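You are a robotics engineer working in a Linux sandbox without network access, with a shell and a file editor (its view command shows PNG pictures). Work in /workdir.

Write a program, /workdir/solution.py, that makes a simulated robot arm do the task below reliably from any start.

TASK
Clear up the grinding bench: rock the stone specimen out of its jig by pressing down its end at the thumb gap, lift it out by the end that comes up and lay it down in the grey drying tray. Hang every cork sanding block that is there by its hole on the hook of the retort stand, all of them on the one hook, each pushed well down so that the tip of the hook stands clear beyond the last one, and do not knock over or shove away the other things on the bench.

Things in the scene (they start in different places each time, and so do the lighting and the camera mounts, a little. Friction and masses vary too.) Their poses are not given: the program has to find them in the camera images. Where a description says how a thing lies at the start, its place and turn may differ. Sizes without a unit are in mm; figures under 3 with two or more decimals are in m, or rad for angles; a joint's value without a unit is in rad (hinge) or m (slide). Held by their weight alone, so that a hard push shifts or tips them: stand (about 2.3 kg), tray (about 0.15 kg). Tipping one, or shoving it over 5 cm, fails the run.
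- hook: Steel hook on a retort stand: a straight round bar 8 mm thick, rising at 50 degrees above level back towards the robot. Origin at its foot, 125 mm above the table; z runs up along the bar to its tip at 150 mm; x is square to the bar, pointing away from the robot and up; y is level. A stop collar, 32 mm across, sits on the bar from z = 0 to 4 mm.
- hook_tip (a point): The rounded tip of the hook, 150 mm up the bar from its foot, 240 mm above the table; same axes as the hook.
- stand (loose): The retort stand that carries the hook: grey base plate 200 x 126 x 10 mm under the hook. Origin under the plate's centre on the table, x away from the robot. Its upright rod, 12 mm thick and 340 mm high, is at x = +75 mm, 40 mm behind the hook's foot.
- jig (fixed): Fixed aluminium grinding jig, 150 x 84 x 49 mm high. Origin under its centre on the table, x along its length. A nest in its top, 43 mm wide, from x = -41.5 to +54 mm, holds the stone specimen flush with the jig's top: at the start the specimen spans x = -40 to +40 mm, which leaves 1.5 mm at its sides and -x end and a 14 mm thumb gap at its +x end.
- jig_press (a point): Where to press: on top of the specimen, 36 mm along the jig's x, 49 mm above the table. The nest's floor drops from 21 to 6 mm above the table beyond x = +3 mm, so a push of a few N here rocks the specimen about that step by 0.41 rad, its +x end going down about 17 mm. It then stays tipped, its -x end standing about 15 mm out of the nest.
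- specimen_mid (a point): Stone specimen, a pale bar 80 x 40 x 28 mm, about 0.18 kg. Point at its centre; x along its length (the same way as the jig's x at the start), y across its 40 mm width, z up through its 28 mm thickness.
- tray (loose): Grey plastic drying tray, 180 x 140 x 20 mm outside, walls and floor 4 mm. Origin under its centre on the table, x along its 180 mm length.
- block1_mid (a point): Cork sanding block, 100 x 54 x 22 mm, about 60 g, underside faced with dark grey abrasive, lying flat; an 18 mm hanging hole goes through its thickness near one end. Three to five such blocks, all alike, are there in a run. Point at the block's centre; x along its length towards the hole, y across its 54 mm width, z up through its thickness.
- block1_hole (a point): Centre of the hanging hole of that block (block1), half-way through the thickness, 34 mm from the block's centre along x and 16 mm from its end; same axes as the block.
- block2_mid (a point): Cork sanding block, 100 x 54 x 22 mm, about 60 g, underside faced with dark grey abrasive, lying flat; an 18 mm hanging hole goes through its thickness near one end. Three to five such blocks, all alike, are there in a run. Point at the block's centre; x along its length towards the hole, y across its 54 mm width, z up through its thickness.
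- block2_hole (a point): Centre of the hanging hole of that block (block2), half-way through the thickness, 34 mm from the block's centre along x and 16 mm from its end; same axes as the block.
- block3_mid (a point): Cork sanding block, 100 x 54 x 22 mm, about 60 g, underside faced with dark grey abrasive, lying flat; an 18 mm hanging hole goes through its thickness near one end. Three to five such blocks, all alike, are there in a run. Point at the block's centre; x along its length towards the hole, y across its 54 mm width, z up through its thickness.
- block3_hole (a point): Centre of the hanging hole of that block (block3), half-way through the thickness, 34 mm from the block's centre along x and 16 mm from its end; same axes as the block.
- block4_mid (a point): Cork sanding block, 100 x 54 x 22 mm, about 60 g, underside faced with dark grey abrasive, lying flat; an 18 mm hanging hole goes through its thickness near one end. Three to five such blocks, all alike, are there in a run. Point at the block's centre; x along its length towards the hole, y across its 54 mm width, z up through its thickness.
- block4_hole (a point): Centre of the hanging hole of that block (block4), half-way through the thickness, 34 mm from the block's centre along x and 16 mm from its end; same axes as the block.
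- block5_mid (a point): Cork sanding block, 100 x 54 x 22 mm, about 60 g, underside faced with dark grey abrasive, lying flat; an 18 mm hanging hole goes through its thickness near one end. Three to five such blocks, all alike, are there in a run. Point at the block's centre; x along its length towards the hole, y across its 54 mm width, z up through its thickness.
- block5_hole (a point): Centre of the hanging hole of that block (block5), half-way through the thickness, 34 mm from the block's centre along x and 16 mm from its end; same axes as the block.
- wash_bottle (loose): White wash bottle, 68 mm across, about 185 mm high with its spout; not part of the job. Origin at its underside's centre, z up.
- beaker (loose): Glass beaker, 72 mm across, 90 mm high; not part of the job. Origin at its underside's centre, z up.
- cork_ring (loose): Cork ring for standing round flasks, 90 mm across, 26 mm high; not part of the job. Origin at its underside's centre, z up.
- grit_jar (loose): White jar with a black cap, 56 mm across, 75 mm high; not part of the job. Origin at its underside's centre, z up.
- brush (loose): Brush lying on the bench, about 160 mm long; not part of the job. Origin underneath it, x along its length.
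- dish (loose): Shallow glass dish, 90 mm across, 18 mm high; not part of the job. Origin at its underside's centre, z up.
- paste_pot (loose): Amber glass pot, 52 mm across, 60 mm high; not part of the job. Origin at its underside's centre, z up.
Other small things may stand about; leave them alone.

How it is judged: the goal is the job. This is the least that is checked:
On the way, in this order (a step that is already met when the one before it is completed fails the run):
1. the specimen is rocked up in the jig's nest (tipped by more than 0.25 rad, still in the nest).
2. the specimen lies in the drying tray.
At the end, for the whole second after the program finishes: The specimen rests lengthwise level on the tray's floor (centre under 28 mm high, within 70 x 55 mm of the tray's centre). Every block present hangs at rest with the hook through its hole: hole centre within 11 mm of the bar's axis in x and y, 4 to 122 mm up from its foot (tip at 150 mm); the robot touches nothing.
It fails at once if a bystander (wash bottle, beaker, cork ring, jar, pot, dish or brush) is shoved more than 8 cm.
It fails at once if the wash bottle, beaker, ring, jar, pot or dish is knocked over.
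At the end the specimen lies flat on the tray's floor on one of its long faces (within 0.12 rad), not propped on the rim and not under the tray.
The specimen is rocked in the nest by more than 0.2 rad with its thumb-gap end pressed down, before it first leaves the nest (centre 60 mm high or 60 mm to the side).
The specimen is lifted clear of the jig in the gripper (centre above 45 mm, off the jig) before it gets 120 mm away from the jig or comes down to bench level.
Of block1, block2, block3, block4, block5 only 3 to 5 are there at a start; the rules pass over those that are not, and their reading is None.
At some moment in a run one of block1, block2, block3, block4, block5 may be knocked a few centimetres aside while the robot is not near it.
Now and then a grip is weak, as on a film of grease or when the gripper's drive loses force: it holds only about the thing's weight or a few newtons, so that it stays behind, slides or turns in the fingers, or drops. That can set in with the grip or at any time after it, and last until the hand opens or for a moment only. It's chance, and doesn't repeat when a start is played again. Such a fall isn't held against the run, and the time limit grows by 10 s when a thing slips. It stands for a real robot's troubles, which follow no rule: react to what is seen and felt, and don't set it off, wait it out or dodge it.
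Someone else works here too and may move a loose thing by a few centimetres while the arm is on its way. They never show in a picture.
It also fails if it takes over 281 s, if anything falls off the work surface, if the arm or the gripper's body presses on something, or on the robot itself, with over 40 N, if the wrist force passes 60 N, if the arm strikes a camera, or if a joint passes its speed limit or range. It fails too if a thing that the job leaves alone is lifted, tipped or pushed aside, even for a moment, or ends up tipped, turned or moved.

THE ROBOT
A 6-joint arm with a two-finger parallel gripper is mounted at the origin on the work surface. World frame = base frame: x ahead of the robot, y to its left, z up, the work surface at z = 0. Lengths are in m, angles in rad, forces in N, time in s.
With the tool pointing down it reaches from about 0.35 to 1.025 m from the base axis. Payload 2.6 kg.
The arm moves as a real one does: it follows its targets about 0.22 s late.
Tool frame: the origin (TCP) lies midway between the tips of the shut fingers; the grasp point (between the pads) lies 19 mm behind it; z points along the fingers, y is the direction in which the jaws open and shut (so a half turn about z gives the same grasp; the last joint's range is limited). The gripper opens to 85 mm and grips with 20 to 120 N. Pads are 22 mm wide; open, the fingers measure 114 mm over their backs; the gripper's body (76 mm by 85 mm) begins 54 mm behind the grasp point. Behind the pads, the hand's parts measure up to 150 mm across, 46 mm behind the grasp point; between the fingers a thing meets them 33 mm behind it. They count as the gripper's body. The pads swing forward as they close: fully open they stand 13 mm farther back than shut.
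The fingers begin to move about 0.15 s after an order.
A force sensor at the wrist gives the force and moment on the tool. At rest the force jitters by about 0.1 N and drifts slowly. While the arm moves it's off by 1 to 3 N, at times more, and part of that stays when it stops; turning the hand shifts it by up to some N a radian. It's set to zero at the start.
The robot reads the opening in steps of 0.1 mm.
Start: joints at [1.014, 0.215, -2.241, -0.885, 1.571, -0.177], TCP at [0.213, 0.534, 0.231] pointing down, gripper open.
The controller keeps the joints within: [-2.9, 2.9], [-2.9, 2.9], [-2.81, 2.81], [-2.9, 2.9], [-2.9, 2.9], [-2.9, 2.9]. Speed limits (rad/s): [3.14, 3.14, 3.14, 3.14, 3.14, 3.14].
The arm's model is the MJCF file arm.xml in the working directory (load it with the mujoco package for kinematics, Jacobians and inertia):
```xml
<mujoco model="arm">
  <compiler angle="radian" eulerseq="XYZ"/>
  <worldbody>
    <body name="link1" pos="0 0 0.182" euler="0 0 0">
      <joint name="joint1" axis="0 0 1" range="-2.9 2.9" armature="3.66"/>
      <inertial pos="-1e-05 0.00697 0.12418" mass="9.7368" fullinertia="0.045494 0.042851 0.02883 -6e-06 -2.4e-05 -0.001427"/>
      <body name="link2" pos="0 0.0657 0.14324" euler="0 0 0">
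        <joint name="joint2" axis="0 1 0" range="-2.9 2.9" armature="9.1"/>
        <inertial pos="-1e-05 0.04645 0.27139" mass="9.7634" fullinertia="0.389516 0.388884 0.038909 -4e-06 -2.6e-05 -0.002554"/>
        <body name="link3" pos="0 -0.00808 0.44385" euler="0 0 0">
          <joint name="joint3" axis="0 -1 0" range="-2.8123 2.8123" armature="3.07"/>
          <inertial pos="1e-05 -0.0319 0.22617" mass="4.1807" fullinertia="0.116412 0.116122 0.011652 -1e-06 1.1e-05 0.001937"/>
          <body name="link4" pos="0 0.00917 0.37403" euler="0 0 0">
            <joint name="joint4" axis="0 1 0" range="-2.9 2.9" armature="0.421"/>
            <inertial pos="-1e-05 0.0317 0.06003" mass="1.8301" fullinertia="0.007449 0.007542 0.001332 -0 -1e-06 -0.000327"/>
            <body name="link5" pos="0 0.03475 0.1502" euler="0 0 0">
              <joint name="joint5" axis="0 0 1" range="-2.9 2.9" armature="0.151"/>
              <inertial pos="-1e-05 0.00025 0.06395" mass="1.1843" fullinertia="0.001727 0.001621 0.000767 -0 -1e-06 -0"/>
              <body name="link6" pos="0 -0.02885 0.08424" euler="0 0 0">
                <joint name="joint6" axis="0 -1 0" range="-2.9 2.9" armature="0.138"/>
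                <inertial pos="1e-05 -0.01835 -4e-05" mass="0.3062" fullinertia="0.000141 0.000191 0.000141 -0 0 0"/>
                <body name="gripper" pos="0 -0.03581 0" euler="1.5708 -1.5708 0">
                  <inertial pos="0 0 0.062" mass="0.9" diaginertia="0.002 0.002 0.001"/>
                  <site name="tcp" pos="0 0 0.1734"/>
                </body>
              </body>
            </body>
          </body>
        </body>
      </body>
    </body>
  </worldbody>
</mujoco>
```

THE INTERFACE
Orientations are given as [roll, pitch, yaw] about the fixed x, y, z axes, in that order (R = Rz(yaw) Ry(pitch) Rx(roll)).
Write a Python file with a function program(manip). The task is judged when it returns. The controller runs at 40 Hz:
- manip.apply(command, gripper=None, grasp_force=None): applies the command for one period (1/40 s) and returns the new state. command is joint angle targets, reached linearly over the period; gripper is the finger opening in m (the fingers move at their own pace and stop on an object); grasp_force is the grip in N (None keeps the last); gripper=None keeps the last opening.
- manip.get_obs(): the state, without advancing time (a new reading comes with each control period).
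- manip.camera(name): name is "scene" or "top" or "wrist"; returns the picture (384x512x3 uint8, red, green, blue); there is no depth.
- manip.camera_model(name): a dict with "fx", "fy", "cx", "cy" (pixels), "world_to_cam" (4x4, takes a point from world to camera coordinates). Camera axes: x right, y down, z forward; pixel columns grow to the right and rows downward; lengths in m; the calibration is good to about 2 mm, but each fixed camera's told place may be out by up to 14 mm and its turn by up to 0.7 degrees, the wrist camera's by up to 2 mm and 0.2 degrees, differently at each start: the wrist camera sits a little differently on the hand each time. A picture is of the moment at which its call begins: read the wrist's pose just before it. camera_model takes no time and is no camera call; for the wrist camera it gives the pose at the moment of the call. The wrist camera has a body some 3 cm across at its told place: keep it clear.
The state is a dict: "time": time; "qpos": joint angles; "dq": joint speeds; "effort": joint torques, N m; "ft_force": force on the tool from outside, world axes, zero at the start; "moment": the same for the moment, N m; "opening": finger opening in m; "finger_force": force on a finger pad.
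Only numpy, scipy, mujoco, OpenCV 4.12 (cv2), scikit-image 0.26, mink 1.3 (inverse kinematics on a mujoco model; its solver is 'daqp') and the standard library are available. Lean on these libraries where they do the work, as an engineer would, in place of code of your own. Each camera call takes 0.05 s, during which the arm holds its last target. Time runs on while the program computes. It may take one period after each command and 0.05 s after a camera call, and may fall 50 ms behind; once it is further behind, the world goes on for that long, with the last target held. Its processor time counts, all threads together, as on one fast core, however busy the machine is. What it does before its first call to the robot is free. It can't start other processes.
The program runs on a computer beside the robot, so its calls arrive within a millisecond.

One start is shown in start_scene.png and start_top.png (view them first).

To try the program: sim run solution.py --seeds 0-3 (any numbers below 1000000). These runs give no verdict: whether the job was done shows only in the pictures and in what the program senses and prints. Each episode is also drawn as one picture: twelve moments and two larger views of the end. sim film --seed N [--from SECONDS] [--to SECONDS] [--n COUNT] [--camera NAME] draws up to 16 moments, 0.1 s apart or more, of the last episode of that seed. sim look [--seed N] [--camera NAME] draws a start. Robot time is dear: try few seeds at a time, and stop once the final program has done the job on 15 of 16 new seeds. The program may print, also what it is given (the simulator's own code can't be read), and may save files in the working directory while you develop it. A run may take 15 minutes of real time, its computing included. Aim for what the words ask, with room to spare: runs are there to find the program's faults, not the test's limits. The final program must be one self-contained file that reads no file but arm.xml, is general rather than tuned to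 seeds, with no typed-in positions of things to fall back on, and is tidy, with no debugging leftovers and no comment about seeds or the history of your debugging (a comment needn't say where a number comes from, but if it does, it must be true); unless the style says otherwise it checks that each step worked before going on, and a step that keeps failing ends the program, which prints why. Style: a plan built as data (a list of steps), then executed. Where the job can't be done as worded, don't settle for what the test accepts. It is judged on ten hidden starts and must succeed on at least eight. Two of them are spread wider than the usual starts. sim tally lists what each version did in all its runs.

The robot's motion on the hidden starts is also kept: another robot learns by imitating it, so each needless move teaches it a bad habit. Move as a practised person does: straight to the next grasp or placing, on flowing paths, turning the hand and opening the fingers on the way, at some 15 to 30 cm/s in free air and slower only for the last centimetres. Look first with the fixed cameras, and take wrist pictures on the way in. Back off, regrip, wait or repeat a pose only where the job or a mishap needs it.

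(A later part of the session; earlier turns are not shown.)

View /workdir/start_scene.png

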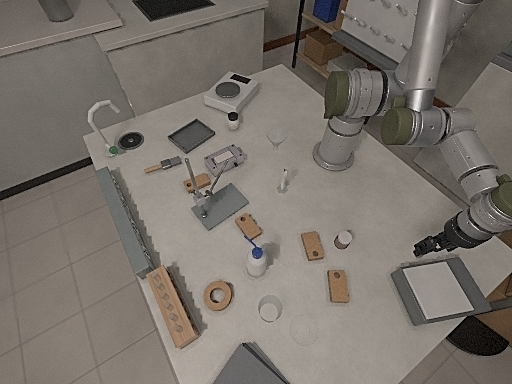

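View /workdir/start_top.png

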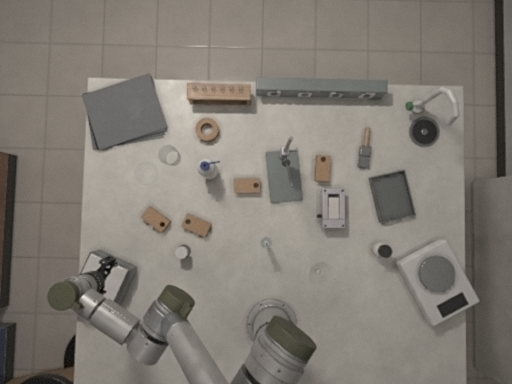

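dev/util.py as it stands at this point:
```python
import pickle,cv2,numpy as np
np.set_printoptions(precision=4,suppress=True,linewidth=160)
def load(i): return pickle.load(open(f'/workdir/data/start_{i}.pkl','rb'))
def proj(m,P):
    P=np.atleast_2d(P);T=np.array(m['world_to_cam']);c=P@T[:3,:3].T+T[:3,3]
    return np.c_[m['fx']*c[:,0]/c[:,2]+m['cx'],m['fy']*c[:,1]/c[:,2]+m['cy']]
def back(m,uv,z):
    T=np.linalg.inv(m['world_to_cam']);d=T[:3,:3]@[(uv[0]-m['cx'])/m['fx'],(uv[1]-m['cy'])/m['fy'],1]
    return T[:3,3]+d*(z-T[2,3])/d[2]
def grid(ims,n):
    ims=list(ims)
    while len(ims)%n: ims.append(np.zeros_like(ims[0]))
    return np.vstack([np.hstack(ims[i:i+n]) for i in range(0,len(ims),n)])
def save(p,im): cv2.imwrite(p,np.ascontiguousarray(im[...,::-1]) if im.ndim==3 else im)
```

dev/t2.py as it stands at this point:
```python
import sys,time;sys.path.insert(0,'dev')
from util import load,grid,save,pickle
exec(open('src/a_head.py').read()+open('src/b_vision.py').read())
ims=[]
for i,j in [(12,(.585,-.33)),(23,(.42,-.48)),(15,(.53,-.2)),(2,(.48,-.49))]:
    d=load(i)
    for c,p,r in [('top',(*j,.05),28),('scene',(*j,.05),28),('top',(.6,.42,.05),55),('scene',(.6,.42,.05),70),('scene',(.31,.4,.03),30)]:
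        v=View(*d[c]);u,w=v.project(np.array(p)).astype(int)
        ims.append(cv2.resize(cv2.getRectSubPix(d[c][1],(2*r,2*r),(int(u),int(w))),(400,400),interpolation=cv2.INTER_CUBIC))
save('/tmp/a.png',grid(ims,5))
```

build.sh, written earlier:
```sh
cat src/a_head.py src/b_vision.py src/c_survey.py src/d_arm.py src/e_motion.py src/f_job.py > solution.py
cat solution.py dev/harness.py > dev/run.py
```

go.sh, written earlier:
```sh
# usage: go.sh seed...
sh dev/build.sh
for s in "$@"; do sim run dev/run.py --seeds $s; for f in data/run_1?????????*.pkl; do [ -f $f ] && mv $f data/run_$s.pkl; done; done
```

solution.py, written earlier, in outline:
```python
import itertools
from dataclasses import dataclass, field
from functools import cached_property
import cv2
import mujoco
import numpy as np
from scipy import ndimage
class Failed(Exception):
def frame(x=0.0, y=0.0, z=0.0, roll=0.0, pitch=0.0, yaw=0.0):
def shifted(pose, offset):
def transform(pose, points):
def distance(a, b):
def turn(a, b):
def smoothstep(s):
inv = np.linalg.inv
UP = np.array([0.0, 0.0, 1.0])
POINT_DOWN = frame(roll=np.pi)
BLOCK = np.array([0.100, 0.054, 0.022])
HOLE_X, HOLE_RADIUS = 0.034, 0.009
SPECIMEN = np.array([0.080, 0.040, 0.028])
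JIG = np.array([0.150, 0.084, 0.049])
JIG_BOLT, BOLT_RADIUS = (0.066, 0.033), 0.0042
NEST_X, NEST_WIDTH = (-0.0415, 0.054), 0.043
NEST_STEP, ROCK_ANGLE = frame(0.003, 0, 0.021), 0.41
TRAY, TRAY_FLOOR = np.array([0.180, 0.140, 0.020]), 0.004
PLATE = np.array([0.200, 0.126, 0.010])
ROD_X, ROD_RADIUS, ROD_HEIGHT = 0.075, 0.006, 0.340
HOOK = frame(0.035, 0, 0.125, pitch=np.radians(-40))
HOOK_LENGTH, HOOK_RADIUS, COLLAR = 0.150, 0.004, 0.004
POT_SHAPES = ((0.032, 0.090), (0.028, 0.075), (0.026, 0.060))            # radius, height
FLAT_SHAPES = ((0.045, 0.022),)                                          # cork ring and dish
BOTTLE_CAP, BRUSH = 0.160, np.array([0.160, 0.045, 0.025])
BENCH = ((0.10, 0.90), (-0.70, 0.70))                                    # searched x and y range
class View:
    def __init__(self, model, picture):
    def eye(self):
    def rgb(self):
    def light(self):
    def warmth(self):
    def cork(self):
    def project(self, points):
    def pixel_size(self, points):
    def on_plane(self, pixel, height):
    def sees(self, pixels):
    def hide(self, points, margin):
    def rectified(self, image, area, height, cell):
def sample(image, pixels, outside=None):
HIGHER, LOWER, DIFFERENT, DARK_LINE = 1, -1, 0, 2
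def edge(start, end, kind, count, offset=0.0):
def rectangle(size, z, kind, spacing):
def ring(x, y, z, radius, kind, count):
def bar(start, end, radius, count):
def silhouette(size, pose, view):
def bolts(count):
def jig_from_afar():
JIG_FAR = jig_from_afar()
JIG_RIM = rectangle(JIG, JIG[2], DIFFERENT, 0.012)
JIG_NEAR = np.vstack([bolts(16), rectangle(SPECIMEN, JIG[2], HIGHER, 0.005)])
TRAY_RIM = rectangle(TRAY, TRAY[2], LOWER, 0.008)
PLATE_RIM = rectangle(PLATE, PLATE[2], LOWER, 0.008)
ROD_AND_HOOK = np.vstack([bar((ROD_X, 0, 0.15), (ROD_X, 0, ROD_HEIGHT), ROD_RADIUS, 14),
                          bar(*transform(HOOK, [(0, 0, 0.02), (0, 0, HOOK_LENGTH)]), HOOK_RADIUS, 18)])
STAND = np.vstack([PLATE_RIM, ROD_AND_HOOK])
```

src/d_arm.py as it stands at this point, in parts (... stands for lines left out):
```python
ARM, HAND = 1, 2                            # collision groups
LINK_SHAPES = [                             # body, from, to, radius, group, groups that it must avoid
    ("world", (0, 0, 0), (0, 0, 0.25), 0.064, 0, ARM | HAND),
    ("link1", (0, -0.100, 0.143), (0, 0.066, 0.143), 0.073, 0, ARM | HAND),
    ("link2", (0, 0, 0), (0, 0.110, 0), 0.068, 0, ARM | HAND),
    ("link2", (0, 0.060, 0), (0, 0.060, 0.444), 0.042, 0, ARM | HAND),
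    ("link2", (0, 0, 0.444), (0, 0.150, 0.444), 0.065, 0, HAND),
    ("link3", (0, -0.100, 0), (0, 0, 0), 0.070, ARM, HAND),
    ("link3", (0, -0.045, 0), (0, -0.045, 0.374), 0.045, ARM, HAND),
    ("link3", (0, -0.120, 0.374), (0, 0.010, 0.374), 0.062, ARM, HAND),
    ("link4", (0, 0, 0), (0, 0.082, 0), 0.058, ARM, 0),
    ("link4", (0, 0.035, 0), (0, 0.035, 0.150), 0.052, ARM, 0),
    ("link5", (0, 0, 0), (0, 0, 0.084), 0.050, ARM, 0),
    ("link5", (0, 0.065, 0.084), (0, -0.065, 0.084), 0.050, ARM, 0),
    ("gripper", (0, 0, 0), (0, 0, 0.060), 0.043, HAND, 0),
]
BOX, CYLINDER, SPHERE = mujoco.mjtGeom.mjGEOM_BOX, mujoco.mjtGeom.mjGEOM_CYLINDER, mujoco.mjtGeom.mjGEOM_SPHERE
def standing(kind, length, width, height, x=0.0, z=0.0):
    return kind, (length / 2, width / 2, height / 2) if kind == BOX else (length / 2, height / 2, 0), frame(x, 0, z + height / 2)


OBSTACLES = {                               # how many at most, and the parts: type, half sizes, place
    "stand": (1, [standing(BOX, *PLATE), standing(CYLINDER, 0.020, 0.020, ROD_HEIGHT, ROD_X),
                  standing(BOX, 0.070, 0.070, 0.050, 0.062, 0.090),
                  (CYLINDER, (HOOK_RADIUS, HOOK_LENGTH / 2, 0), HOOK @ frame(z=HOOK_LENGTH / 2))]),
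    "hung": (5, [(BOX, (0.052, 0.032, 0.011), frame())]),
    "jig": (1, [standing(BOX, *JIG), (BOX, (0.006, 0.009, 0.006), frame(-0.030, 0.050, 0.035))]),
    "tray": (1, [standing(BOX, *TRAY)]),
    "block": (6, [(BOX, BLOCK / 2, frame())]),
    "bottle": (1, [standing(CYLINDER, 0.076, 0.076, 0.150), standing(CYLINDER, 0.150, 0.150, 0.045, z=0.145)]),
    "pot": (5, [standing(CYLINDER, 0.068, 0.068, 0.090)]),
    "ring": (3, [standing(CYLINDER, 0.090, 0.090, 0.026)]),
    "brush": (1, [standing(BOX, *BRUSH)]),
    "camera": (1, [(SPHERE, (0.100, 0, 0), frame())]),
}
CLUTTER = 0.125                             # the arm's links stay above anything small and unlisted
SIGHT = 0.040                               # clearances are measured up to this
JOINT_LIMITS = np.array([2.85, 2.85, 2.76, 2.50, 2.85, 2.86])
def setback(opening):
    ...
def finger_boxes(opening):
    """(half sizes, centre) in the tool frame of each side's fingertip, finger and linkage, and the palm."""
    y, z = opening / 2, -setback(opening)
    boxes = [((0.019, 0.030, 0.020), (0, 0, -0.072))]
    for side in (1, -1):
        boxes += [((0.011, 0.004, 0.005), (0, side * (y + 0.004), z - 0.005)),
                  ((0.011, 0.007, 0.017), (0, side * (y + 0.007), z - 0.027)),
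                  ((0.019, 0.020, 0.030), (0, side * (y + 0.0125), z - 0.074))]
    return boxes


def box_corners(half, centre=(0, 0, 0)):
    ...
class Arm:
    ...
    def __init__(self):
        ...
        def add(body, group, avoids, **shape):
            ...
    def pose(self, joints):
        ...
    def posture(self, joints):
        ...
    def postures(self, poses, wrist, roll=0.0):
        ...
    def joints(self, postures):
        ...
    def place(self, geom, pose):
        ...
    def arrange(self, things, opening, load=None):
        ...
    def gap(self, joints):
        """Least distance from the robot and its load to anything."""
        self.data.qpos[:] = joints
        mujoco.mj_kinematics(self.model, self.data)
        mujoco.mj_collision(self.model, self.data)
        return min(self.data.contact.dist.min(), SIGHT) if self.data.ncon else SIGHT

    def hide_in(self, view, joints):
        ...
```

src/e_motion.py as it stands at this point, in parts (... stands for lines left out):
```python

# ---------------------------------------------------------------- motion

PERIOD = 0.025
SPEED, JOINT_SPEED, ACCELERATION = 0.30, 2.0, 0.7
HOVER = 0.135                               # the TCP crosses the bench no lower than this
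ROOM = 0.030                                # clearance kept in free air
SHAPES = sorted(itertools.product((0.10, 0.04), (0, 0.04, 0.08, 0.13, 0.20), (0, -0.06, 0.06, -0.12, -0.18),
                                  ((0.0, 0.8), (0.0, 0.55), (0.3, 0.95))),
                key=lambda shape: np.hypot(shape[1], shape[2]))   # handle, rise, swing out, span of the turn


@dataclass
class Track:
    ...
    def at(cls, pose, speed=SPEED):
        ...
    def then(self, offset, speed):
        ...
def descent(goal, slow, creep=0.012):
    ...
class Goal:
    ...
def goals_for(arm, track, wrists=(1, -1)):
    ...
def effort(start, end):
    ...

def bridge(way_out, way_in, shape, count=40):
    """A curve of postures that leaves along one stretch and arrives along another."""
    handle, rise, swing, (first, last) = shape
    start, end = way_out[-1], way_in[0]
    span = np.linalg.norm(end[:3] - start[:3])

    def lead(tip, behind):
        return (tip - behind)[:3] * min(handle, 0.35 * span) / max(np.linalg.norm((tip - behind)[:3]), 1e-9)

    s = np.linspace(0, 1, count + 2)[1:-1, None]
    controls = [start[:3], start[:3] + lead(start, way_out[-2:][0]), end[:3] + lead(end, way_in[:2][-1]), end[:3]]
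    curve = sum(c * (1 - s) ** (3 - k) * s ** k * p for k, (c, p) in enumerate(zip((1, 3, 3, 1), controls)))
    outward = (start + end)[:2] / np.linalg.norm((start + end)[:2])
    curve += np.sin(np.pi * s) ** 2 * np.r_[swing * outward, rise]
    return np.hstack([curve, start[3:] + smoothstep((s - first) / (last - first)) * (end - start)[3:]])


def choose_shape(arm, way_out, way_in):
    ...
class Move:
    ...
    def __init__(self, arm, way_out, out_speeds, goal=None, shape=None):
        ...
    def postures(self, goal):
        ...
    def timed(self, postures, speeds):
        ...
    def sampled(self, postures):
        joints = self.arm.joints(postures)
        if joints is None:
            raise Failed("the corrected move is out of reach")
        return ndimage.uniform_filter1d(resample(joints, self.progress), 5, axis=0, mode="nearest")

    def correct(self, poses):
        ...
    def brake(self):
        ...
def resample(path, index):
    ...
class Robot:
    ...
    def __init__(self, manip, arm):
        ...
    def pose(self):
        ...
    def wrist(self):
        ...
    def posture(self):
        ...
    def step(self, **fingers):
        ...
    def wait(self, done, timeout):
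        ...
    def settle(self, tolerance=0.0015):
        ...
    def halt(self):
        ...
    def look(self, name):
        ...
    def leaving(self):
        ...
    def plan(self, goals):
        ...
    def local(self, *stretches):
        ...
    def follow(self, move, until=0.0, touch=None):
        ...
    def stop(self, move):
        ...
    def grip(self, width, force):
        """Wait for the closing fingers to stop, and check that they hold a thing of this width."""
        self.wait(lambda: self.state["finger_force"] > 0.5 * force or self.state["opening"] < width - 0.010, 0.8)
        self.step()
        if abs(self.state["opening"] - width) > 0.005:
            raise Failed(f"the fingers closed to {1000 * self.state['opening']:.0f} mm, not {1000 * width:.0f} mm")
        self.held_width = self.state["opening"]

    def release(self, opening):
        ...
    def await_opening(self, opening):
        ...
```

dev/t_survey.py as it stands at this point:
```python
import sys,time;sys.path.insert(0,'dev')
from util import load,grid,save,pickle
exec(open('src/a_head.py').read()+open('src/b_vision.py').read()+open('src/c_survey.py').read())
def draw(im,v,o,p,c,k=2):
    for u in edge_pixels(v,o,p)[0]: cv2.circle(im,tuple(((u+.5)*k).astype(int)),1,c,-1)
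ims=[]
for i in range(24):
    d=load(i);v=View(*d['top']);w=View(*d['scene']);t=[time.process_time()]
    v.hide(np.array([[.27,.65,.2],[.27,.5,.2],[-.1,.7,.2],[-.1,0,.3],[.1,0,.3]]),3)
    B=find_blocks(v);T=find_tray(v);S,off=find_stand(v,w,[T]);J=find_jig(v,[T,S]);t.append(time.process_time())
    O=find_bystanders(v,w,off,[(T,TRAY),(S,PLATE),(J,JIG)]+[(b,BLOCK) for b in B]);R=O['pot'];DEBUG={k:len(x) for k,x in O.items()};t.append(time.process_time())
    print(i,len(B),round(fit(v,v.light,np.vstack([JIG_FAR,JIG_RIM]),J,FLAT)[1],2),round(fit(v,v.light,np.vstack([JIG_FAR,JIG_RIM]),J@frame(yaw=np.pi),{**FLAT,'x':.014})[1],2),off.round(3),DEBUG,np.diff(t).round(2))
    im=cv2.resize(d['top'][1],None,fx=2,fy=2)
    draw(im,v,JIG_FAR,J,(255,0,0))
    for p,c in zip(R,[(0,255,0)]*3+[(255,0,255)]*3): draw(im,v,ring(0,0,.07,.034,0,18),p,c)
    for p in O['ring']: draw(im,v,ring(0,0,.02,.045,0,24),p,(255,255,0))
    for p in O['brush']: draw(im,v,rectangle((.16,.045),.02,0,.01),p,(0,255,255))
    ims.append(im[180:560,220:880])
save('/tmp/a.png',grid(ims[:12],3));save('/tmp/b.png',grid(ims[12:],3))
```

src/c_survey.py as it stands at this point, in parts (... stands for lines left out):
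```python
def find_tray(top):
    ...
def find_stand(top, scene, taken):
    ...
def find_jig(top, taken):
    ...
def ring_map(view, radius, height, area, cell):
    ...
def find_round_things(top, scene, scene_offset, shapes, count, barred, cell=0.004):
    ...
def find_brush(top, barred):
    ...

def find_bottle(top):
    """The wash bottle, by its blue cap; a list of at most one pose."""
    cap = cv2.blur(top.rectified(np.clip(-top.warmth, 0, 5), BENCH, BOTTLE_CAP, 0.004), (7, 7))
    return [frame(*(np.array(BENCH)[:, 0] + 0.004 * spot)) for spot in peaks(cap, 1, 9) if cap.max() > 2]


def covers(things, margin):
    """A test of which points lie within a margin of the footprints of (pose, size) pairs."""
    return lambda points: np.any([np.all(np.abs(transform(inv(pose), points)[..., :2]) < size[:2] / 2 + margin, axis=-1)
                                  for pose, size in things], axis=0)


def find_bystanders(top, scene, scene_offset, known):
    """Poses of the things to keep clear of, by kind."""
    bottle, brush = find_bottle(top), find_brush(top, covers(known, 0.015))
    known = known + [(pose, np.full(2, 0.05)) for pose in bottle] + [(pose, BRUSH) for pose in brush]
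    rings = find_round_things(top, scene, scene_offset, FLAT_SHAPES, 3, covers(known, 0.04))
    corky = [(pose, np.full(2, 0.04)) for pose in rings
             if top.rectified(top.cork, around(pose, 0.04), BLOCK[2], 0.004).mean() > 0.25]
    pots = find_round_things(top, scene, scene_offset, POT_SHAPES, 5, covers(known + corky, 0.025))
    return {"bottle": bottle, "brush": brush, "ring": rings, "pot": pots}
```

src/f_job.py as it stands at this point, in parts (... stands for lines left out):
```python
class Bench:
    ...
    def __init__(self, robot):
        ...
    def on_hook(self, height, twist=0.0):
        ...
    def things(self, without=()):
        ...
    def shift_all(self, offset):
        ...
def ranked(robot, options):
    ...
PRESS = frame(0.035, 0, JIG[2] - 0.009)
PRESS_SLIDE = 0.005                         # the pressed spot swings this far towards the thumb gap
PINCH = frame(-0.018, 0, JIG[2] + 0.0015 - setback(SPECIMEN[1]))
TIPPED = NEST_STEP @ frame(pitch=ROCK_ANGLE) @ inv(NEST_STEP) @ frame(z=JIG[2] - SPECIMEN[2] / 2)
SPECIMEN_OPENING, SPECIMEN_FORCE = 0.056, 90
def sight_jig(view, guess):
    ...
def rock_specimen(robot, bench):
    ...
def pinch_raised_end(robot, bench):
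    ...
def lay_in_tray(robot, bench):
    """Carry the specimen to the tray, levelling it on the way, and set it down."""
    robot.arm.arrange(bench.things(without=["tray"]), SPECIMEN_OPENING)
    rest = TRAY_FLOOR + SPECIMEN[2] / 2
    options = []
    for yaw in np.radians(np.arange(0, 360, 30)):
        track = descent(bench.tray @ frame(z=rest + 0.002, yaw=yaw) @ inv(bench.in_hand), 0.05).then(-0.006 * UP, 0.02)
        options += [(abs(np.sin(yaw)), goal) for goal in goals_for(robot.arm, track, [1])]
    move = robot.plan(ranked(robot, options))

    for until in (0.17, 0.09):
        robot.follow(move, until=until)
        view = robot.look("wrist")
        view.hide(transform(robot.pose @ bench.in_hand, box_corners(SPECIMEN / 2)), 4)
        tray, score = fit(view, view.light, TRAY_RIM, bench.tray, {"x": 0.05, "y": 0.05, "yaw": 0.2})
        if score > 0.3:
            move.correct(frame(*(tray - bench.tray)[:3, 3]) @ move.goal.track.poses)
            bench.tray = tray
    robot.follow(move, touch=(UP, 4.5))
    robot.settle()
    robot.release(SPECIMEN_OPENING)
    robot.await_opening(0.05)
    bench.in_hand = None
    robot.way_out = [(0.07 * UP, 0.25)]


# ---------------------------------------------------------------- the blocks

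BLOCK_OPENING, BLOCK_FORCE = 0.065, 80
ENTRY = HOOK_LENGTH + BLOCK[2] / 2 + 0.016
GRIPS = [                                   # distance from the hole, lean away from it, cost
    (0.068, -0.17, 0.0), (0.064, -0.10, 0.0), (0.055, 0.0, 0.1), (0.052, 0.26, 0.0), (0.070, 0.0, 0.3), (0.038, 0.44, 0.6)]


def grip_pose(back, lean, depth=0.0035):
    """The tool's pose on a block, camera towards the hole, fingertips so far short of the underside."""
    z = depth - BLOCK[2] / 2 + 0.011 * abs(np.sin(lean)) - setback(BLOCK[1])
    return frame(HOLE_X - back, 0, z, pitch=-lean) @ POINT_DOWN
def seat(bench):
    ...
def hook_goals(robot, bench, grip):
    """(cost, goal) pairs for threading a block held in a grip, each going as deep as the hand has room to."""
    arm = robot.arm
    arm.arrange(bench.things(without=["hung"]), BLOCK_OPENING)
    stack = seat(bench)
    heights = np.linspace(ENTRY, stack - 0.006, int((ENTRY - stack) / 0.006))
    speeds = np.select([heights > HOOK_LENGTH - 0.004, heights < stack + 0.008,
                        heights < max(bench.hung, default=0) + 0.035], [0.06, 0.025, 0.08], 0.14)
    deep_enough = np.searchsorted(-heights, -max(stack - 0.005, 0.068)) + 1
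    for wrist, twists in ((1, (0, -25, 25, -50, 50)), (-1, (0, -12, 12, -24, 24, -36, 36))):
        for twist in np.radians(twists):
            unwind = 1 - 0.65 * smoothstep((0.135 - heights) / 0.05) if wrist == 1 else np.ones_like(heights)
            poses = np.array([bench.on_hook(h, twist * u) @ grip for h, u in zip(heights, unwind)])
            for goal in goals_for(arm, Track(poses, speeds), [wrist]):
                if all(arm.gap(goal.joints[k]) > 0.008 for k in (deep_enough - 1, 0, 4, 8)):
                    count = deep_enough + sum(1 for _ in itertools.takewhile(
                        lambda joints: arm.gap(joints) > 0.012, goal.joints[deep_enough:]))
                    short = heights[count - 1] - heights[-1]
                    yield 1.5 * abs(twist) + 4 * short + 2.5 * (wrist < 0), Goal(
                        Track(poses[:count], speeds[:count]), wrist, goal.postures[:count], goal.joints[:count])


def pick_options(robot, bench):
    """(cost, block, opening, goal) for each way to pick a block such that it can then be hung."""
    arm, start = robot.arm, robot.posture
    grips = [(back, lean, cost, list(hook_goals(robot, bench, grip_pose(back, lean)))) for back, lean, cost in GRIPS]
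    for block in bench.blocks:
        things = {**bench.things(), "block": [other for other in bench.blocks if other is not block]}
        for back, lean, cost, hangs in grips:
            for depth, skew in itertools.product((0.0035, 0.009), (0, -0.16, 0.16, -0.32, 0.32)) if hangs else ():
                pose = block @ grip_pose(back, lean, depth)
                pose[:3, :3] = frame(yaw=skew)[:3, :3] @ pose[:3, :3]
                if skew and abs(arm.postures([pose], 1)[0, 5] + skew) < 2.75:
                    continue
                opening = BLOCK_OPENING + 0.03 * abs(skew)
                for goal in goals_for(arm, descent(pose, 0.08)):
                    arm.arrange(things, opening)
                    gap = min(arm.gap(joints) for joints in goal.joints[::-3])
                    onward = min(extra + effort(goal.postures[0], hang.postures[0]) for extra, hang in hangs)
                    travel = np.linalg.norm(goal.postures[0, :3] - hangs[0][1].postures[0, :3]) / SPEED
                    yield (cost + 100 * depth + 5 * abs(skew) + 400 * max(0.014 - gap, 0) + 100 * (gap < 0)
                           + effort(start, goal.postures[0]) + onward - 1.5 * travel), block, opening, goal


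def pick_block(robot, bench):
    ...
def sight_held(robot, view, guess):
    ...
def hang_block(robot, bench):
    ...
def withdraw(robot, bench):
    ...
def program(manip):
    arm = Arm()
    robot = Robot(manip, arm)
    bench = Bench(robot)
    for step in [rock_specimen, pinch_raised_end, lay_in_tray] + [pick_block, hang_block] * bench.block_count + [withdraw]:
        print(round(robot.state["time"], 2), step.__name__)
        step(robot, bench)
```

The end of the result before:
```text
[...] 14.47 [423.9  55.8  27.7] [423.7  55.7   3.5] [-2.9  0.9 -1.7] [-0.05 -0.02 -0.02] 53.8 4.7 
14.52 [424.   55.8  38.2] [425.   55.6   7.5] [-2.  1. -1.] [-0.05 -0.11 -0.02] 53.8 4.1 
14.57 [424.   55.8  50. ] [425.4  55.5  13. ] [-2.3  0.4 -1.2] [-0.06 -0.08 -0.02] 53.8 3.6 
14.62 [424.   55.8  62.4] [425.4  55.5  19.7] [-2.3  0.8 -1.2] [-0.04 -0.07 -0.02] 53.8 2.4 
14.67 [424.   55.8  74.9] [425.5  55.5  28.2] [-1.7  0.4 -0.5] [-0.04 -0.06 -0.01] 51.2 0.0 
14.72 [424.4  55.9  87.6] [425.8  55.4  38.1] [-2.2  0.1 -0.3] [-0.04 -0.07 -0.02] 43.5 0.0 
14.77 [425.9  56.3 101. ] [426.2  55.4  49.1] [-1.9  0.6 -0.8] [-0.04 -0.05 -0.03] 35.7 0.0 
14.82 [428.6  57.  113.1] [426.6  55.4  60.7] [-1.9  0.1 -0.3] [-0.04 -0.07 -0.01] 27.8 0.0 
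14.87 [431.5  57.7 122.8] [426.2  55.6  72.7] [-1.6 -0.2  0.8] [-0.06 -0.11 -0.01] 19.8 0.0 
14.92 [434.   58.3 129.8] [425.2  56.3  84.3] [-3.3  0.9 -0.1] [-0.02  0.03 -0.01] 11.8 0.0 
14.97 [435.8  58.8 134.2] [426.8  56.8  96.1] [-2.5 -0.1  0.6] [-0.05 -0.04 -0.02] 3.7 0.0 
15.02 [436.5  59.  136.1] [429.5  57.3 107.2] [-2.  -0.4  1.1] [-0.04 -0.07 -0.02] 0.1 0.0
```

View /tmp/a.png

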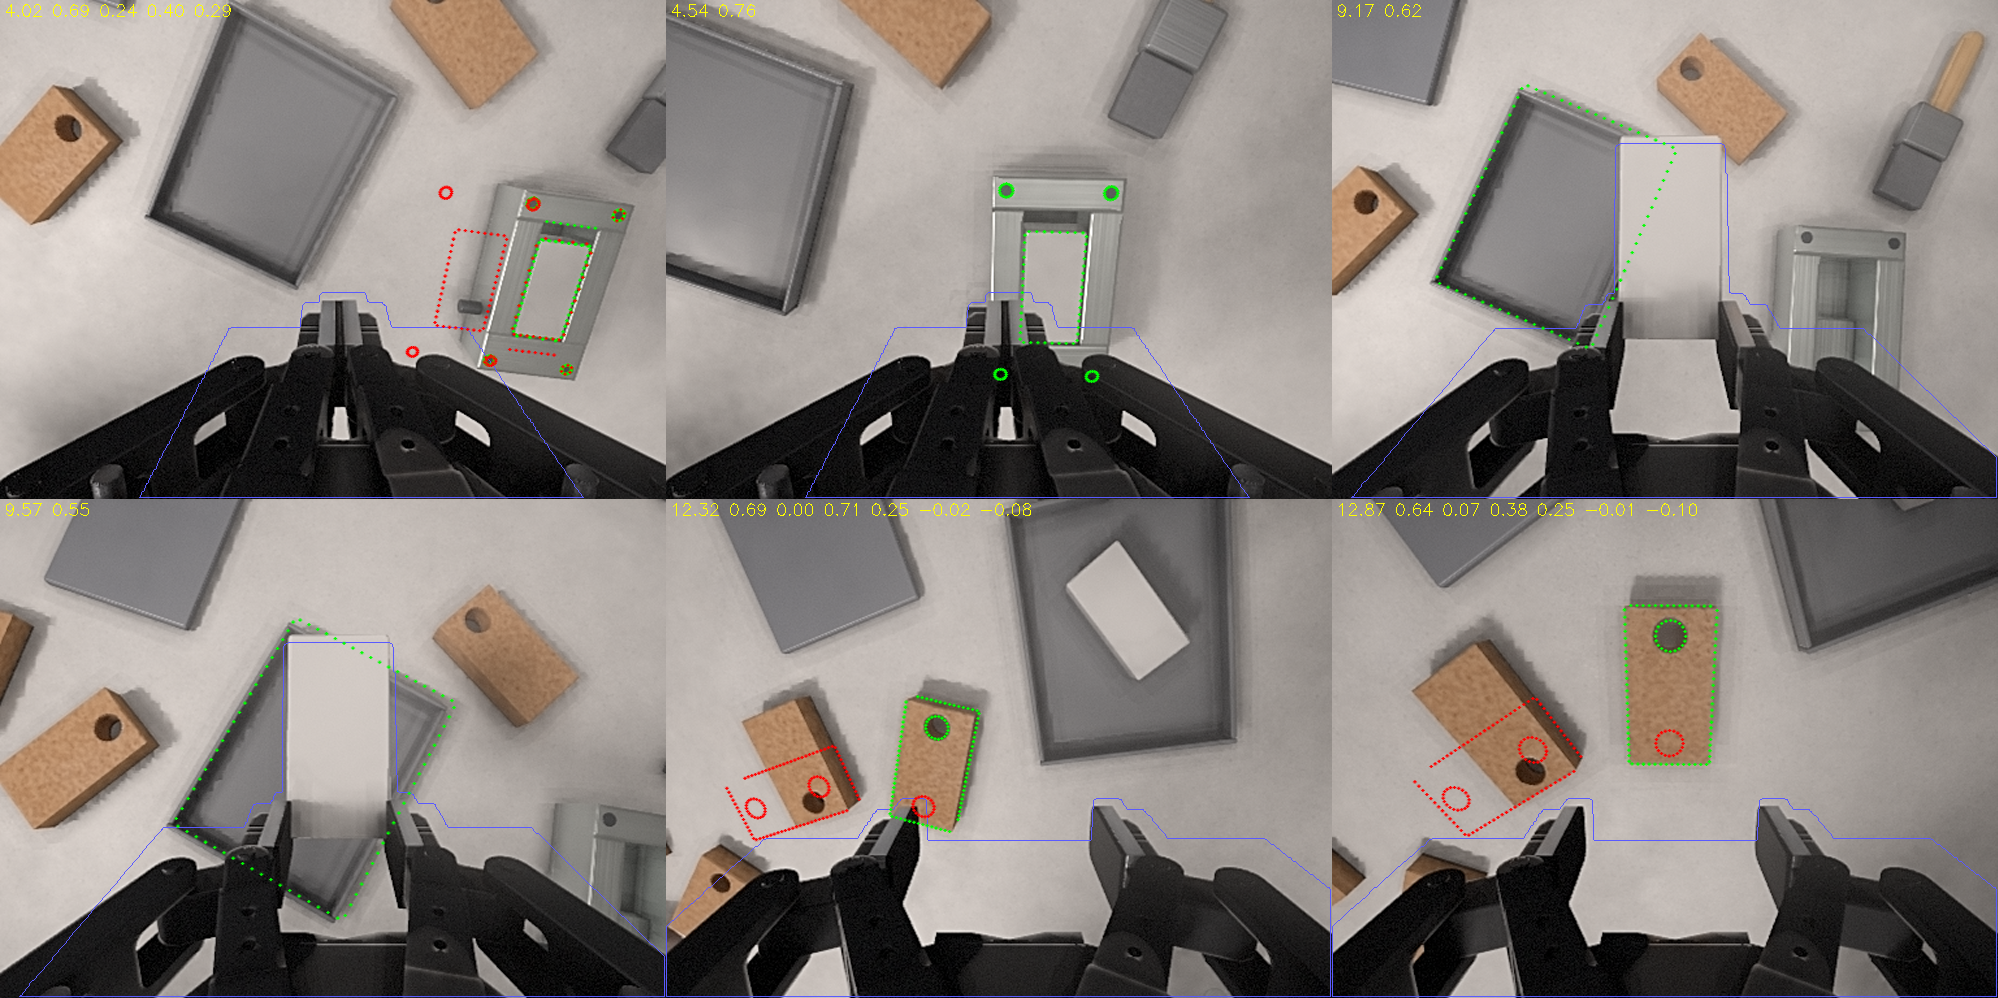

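```bash
cd /workdir; cat > dev/ident.py <<'E'
import sys,pickle,numpy as np
import matplotlib
E
cat > dev/ident.py <<'E'
import sys,pickle,numpy as np,cv2
from scipy.optimize import least_squares
log,_=pickle.load(open(f'data/run_{sys.argv[1]}.pkl','rb'))
t=np.array([l[2]['time'] for l in log]);C=np.array([l[0] for l in log]);Q=np.array([l[2]['qpos'] for l in log])
tt=np.arange(t[0],t[-1],.005)
tk=np.ravel(np.c_[t-.0249,t]);Ck=np.stack([np.r_[C[:1],C[:-1]],C],1).reshape(-1,6)
from scipy.signal import lfilter
img=np.full((1200,1900,3),255,'u1')
for j in range(6):
    def model(p):
        u=np.interp(tt-p[0],tk,Ck[:,j]);u0=u[0];u=u-u0
        for tau in p[1:3]:
            a=np.exp(-.005/abs(tau));u=lfilter([1-a],[1,-a],u)
        v=np.gradient(u,.005);return np.interp(t,tt,u+u0-p[3]*np.tanh(v/.01)),np.interp(t,tt,v),np.interp(t,tt,u+u0)
    r=least_squares(lambda p:model(p)[0]-Q[:,j],[.1,.06,.04,.001],x_scale=[.1,.1,.1,.001]);print(j,r.x.round(4),np.std(r.fun).round(5))
    m,v,u=model(r.x);X=(t-t[0])/(t[-1]-t[0])*1900
    cv2.line(img,(0,100+200*j),(1900,100+200*j),(200,200,200))
    cv2.polylines(img,[np.c_[X,100+200*j-(Q[:,j]-u)*1e4].astype('i4')],False,(0,0,255));cv2.polylines(img,[np.c_[X,100+200*j-np.tanh(v/.2)*80].astype('i4')],False,(255,0,0))
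cv2.imwrite('/tmp/a.png',img)
E
python dev/ident.py 1
```

View /tmp/a.png

```text
0 [0.0695 0.102  0.039  0.0021] 0.00151
1 [0.0765 0.0868 0.0526 0.0033] 0.00425
2 [0.0749 0.1163 0.0237 0.0019] 0.00265
3 [0.04   0.0871 0.0871 0.0025] 0.00242
4 [0.0816 0.1332 0.0003 0.0028] 0.00148
5 [0.0745 0.1268 0.0157 0.0006] 0.00114
```

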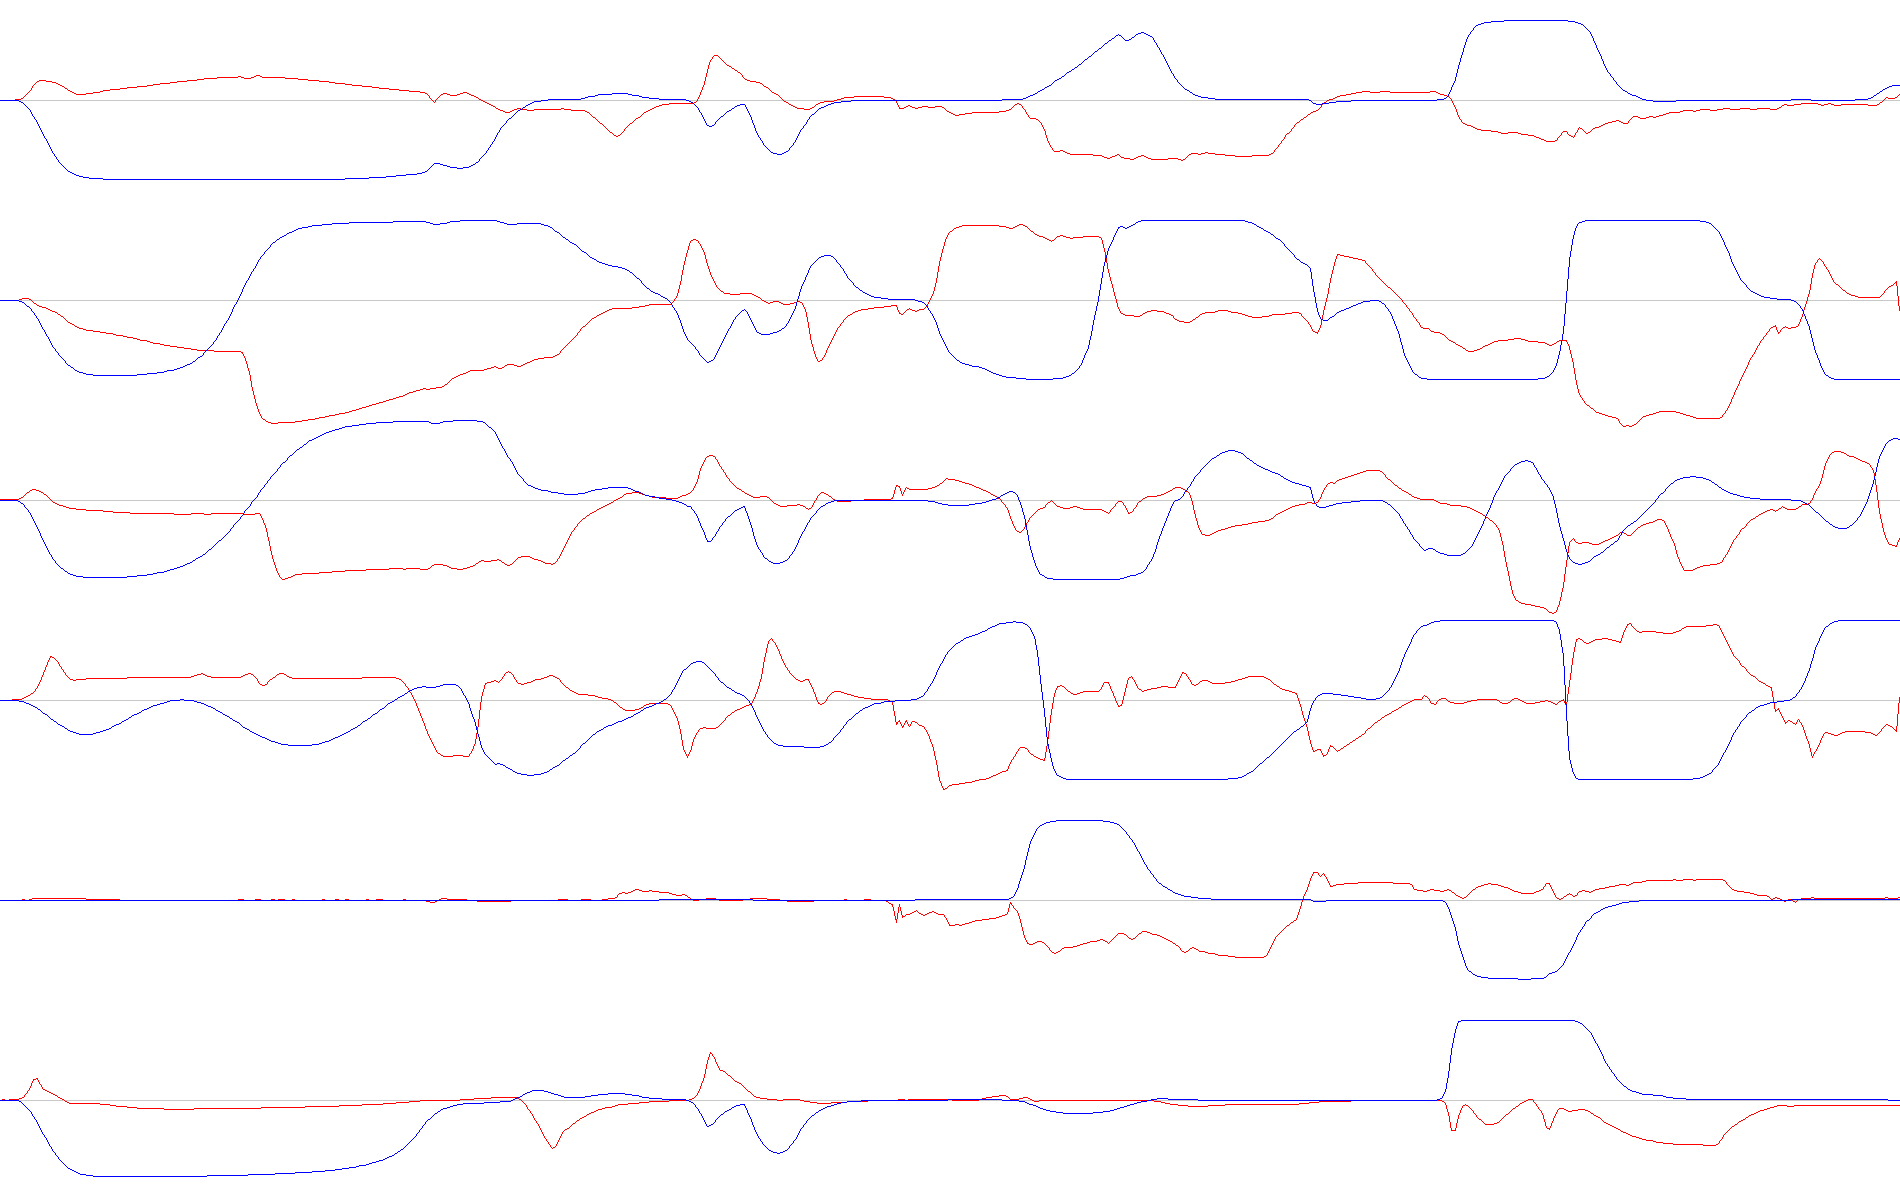

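```bash
cd /workdir; export OMP_NUM_THREADS=1 OPENBLAS_NUM_THREADS=1; python - <<'E'
def sub(f,*pairs):
    s=open(f).read()
    for a,b in zip(pairs[::2],pairs[1::2]):
        assert a in s,(f,a); s=s.replace(a,b)
    open(f,'w').write(s)
sub('src/d_arm.py','''        return min(self.data.contact.dist.min(), SIGHT) if self.data.ncon else SIGHT
''','''        if not self.data.ncon:
            return SIGHT
        gaps = self.data.contact.dist.copy()
        for k in np.flatnonzero(gaps < 0):  # the box collider's overlaps are not reliable with a wide margin
            gaps[k] = mujoco.mj_geomDistance(self.model, self.data, *self.data.contact.geom[k], SIGHT, None)
        return min(gaps.min(), SIGHT)
''','''    "pot": (5, [standing(CYLINDER, 0.068, 0.068, 0.090)]),''','''    "beaker": (5, [standing(CYLINDER, 0.076, 0.076, 0.090)]),
    "jar": (5, [standing(CYLINDER, 0.060, 0.060, 0.075)]),''',
'''((0.019, 0.020, 0.030), (0, side * (y + 0.0125), z - 0.074))]''','''((0.019, 0.020, 0.030), (0, side * (y + 0.0125), z - 0.074)),
                  ((0.019, 0.010, 0.020), (0, side * 0.053, -0.098))]''',
"fingertip, finger and linkage,","fingertip, finger, linkage and knuckle,")
sub('src/e_motion.py','itertools.product((0.10, 0.04), (0,','itertools.product((0.10, 0.04, 0.012), (0,',
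'''    def lead(tip, behind):
        return (tip - behind)[:3] * min(handle, 0.35 * span)''','''    def lead(tip, behind, length):
        return (tip - behind)[:3] * min(length, 0.35 * span)''',
'''    controls = [start[:3], start[:3] + lead(start, way_out[-2:][0]), end[:3] + lead(end, way_in[:2][-1]), end[:3]]''',
'''    controls = [start[:3], start[:3] + lead(start, way_out[-2:][0], max(handle, 0.06)),
                end[:3] + lead(end, way_in[:2][-1], handle), end[:3]]''',
'''        return ndimage.uniform_filter1d(resample(joints, self.progress), 5, axis=0, mode="nearest")''',
'''        targets = ndimage.uniform_filter1d(resample(joints, self.progress), 5, axis=0, mode="nearest")
        return targets + LEAD / PERIOD * np.diff(targets, axis=0, append=targets[-1:])''',
"HOVER =","LEAD = 0.08                                 # targets run this far ahead, against the arm's lag\nHOVER =",
"if abs(self.state[\"opening\"] - width) > 0.005:","if not -0.007 < self.state[\"opening\"] - width < 0.003:")
sub('src/c_survey.py','''    return {"bottle": bottle, "brush": brush, "ring": rings, "pot": pots}''',
'''    clear = [is_clear(scene, shifted(pose, scene_offset)) for pose in pots]
    return {"bottle": bottle, "brush": brush, "ring": rings,
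            "beaker": [pose for pose, glass in zip(pots, clear) if glass],
            "jar": [pose for pose, glass in zip(pots, clear) if not glass]}''',
'def covers(','''def is_clear(view, pose):
    """Whether the thing at a pose is of clear glass: nothing on it is much darker than the bench."""
    patch = view.rectified(view.light, around(pose, 0.06), 0.04, 0.004)
    return np.median(patch) - np.percentile(patch[7:-7, 7:-7], 5) < 3


def covers(''')
sub('src/f_job.py','heights > HOOK_LENGTH - 0.004, ','heights > HOOK_LENGTH + 0.002, ','[0.06, 0.025, 0.08], 0.14)','[0.04, 0.025, 0.08], 0.12)',
'(0.070, 0.0, 0.3), (0.038, 0.44, 0.6)]','(0.070, 0.0, 0.3),\n    (0.034, 0.0, 0.3), (0.020, -0.17, 0.5), (0.034, 0.35, 0.5)]',
'if all(arm.gap(goal.joints[k]) > 0.008 for k in (deep_enough - 1, 0, 4, 8)):','if goal.joints[0, 2] > -2.71 and all(arm.gap(goal.joints[k]) > 0.008 for k in (deep_enough - 1, 0, 4, 8)):',
'descent(pose, 0.08)','descent(pose, 0.08, 0.025)',
'''    for step in [rock_specimen, pinch_raised_end, lay_in_tray] + [pick_block, hang_block] * bench.block_count + [withdraw]:
        print(round(robot.state["time"], 2), step.__name__)
        step(robot, bench)
''','''    plan = [rock_specimen, pinch_raised_end, lay_in_tray] + [pick_block, hang_block] * bench.block_count + [withdraw]
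    k = fails = 0
    while k < len(plan) and fails < 3:
        print(round(robot.state["time"], 2), plan[k].__name__)
        try:
            plan[k](robot, bench)
            k += 1
        except Failed as why:
            print("FAILED", why)
            if plan[k] is not hang_block or robot.held_width:
                raise
            fails += 1
            k -= 1
            robot.release(BLOCK_OPENING)
            robot.wait(lambda: False, 0.7)
            seen = find_blocks(robot.look("wrist")) + [shifted(b, bench.top_offset) for b in find_blocks(robot.look("top"))]
            for b in seen:
                if all(distance(b, o) > 0.04 for o in bench.blocks):
                    bench.blocks.append(b)
''')
E
sh dev/build.sh; cat > dev/t2.py <<'E'
import sys;sys.path.insert(0,'dev');sys.path.insert(0,'.')
from util import load
from solution import *
np.set_printoptions(precision=2,suppress=True,linewidth=170)
for i in [0,2,5,8,12,16]:
    top=View(*load(i)['top'])
    head = rectangle((0.078, 0.040), 0.012, LOWER, 0.005)
    handle = np.outer(np.linspace(0.06, 0.10, 5), (1, 0, 0))
    print(i)
    for pose, score in search(top, top.light, head, np.radians(np.arange(0, 180, 10)), 14):
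        if pose[1,3]<-.2 and pose[0,3]>.55: print('  ',pose[:2,3],round(score,2),[sample(top.warmth, top.project(transform(end, handle))[None]) for end in (pose, pose @ frame(yaw=np.pi))])
E
python dev/t2.py; sh dev/go.sh 1
```

```text
0
   [ 0.76 -0.62] 0.54 [array([[-0.2 , -0.08, -0.01, -0.  ,  0.  ]], dtype=float32), array([[-0.13, -0.04, -0.01, -0.  , -0.01]], dtype=float32)]
   [ 0.87 -0.55] 0.45 [array([[ 0.  , -0.02, -0.01, -0.02, -0.01]], dtype=float32), array([[-0.09, -0.05, -0.01, -0.01, -0.02]], dtype=float32)]
   [ 0.55 -0.46] 0.42 [array([[ 0.02, -0.04, -0.05, -0.03,  0.02]], dtype=float32), array([[-0.01, -0.  , -0.01, -0.01, -0.04]], dtype=float32)]
   [ 0.6  -0.46] 0.39 [array([[ 0.02,  0.01, -0.01, -0.01, -0.01]], dtype=float32), array([[ 0.02,  0.  ,  0.06,  0.02, -0.02]], dtype=float32)]
2
   [ 0.8  -0.58] 0.55 [array([[-0.06, -0.03, -0.02, -0.02, -0.01]], dtype=float32), array([[-0.1 , -0.07, -0.02, -0.01, -0.03]], dtype=float32)]
   [ 0.87 -0.55] 0.5 [array([[-0.01, -0.03, -0.05, -0.03, -0.04]], dtype=float32), array([[-0.06, -0.03, -0.01, -0.02, -0.01]], dtype=float32)]
   [ 0.59 -0.27] 0.39 [array([[-0.25, -0.21, -0.19, -0.14, -0.04]], dtype=float32), array([[-0.07, -0.08, -0.04, -0.03, -0.04]], dtype=float32)]
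5
   [ 0.75 -0.61] 0.55 [array([[-0.13, -0.04, -0.02, -0.04, -0.02]], dtype=float32), array([[-0.1 , -0.02, -0.01, -0.01, -0.02]], dtype=float32)]
   [ 0.86 -0.55] 0.43 [array([[-0.05, -0.02,  0.01, -0.02, -0.02]], dtype=float32), array([[-0.01,  0.03, -0.01,  0.02,  0.03]], dtype=float32)]
   [ 0.63 -0.46] 0.4 [array([[-0.43, -0.42, -0.37, -0.17, -0.1 ]], dtype=float32), array([[-0.02, -0.04,  0.02,  0.01,  0.01]], dtype=float32)]
   [ 0.64 -0.4 ] 0.4 [array([[-0.09, -0.19, -0.48, -0.6 , -0.58]], dtype=float32), array([[-0.39, -0.38, -0.41, -0.38, -0.25]], dtype=float32)]
8
   [ 0.55 -0.46] 0.37 [array([[-0.58, -0.59, -0.6 , -0.62, -0.62]], dtype=float32), array([[-0.04,  0.01,  0.02,  0.01,  0.03]], dtype=float32)]
12
   [ 0.61 -0.28] 0.57 [array([[-0.04, -0.04, -0.06, -0.02,  0.06]], dtype=float32), array([[-0.02, -0.03, -0.  , -0.03, -0.01]], dtype=float32)]
   [ 0.6  -0.34] 0.54 [array([[-0.35, -0.08, -0.04, -0.06, -0.03]], dtype=float32), array([[-0.41, -0.58, -0.56, -0.45,  0.02]], dtype=float32)]
   [ 0.69 -0.46] 0.52 [array([[ 0.01, -0.01,  0.  , -0.01, -0.03]], dtype=float32), array([[-0.55, -0.57, -0.37, -0.38, -0.41]], dtype=float32)]
   [ 0.6  -0.45] 0.47 [array([[0.58, 0.57, 0.45, 0.33, 0.27]], dtype=float32), array([[-0.04, -0.02, -0.03, -0.03, -0.02]], dtype=float32)]
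16
   [ 0.72 -0.42] 0.49 [array([[ 0.01, -0.  , -0.02, -0.01, -0.  ]], dtype=float32), array([[-0.41, -0.46, -0.61, -0.66, -0.62]], dtype=float32)]
   [ 0.63 -0.41] 0.42 [array([[0.42, 0.55, 0.45, 0.32, 0.21]], dtype=float32), array([[-0.03, -0.01, -0.01, -0.01, -0.01]], dtype=float32)]
seed 1: ran (30.68 s, 1.18 s of it while the program computed)
  peaks (forces smoothed over 0.04 s; joint_speed as a share of its limit): {'wrist_N': 12.9, 'joint_speed': 0.67}
  printed:
    0.05 rock_specimen
    5.53 pinch_raised_end
    7.33 lay_in_tray
    10.47 pick_block
    13.53 hang_block
        0.16 [ 0.0004 -0.0013  0.0013] 0.037 0.64 [0.0035 0.0046 0.    ] 0.49
        0.1 [-0.0002 -0.0004 -0.0013] 0.003 0.65 [ 0.0002  0.0015 -0.    ] 0.51
        0.05 [ 0.      0.0001 -0.0003] 0.01 0.65 [-0.0001  0.0003 -0.    ] 0.51
        0.0 [0.0001 0.0002 0.0006] 0.009 0.65 [0. 0. 0.] 0.0
        hung False 0.0642 0.015 1 [-0.04  0.92 -2.39 -2.21  1.68 -0.21]
    17.61 pick_block
    20.65 hang_block
        0.16 [ 0.0005 -0.0014  0.0012] 0.037 0.65 [-0.0011 -0.0029  0.    ] 0.62
        0.1 [ 0.0003  0.     -0.0016] 0.058 0.59 [0.0009 0.0008 0.    ] 0.62
        0.05 [ 0.0004 -0.0002 -0.0001] 0.006 0.6 [-0.0139 -0.0046 -0.    ] 0.0
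        0.0 [ 0.0001 -0.0001  0.0013] 0.045 0.6 [0. 0. 0.] 0.0
        hung False 0.0656 0.037000000000000005 1 [-0.05  1.05 -2.37 -2.46  1.71 -0.2 ]
    24.43 pick_block
    27.98 hang_block
        0.16 [ 0.0009 -0.0012 -0.    ] 0.085 0.46 [0. 0. 0.] 0.0
    FAILED the corrected move is out of reach
    Traceback (most recent call last):
      File "/workdir/dev/run.py", line 1143, in hang_block
        move.correct(stand @ inv(bench.stand) @ move.goal.track.poses @ bench.in_hand @ inv(held))
        ~~~~~~~~~~~~^^^^^^^^^^^^^^^^^^^^^^^^^^^^^^^^^^^^^^^^^^^^^^^^^^^^^^^^^^^^^^^^^^^^^^^^^^^^^^
      File "/workdir/dev/run.py", line 739, in correct
        change = self.sampled(self.postures(goal)) - self.targets
                 ~~~~~~~~~~~~^^^^^^^^^^^^^^^^^^^^^
      File "/workdir/dev/run.py", line 731, in sampled
        raise Failed("the corrected move is out of reach")
    program.Failed: the corrected move is out of reach
seed 1 drawn, picture: /workdir/pics/film_28_1.png
1 run
```

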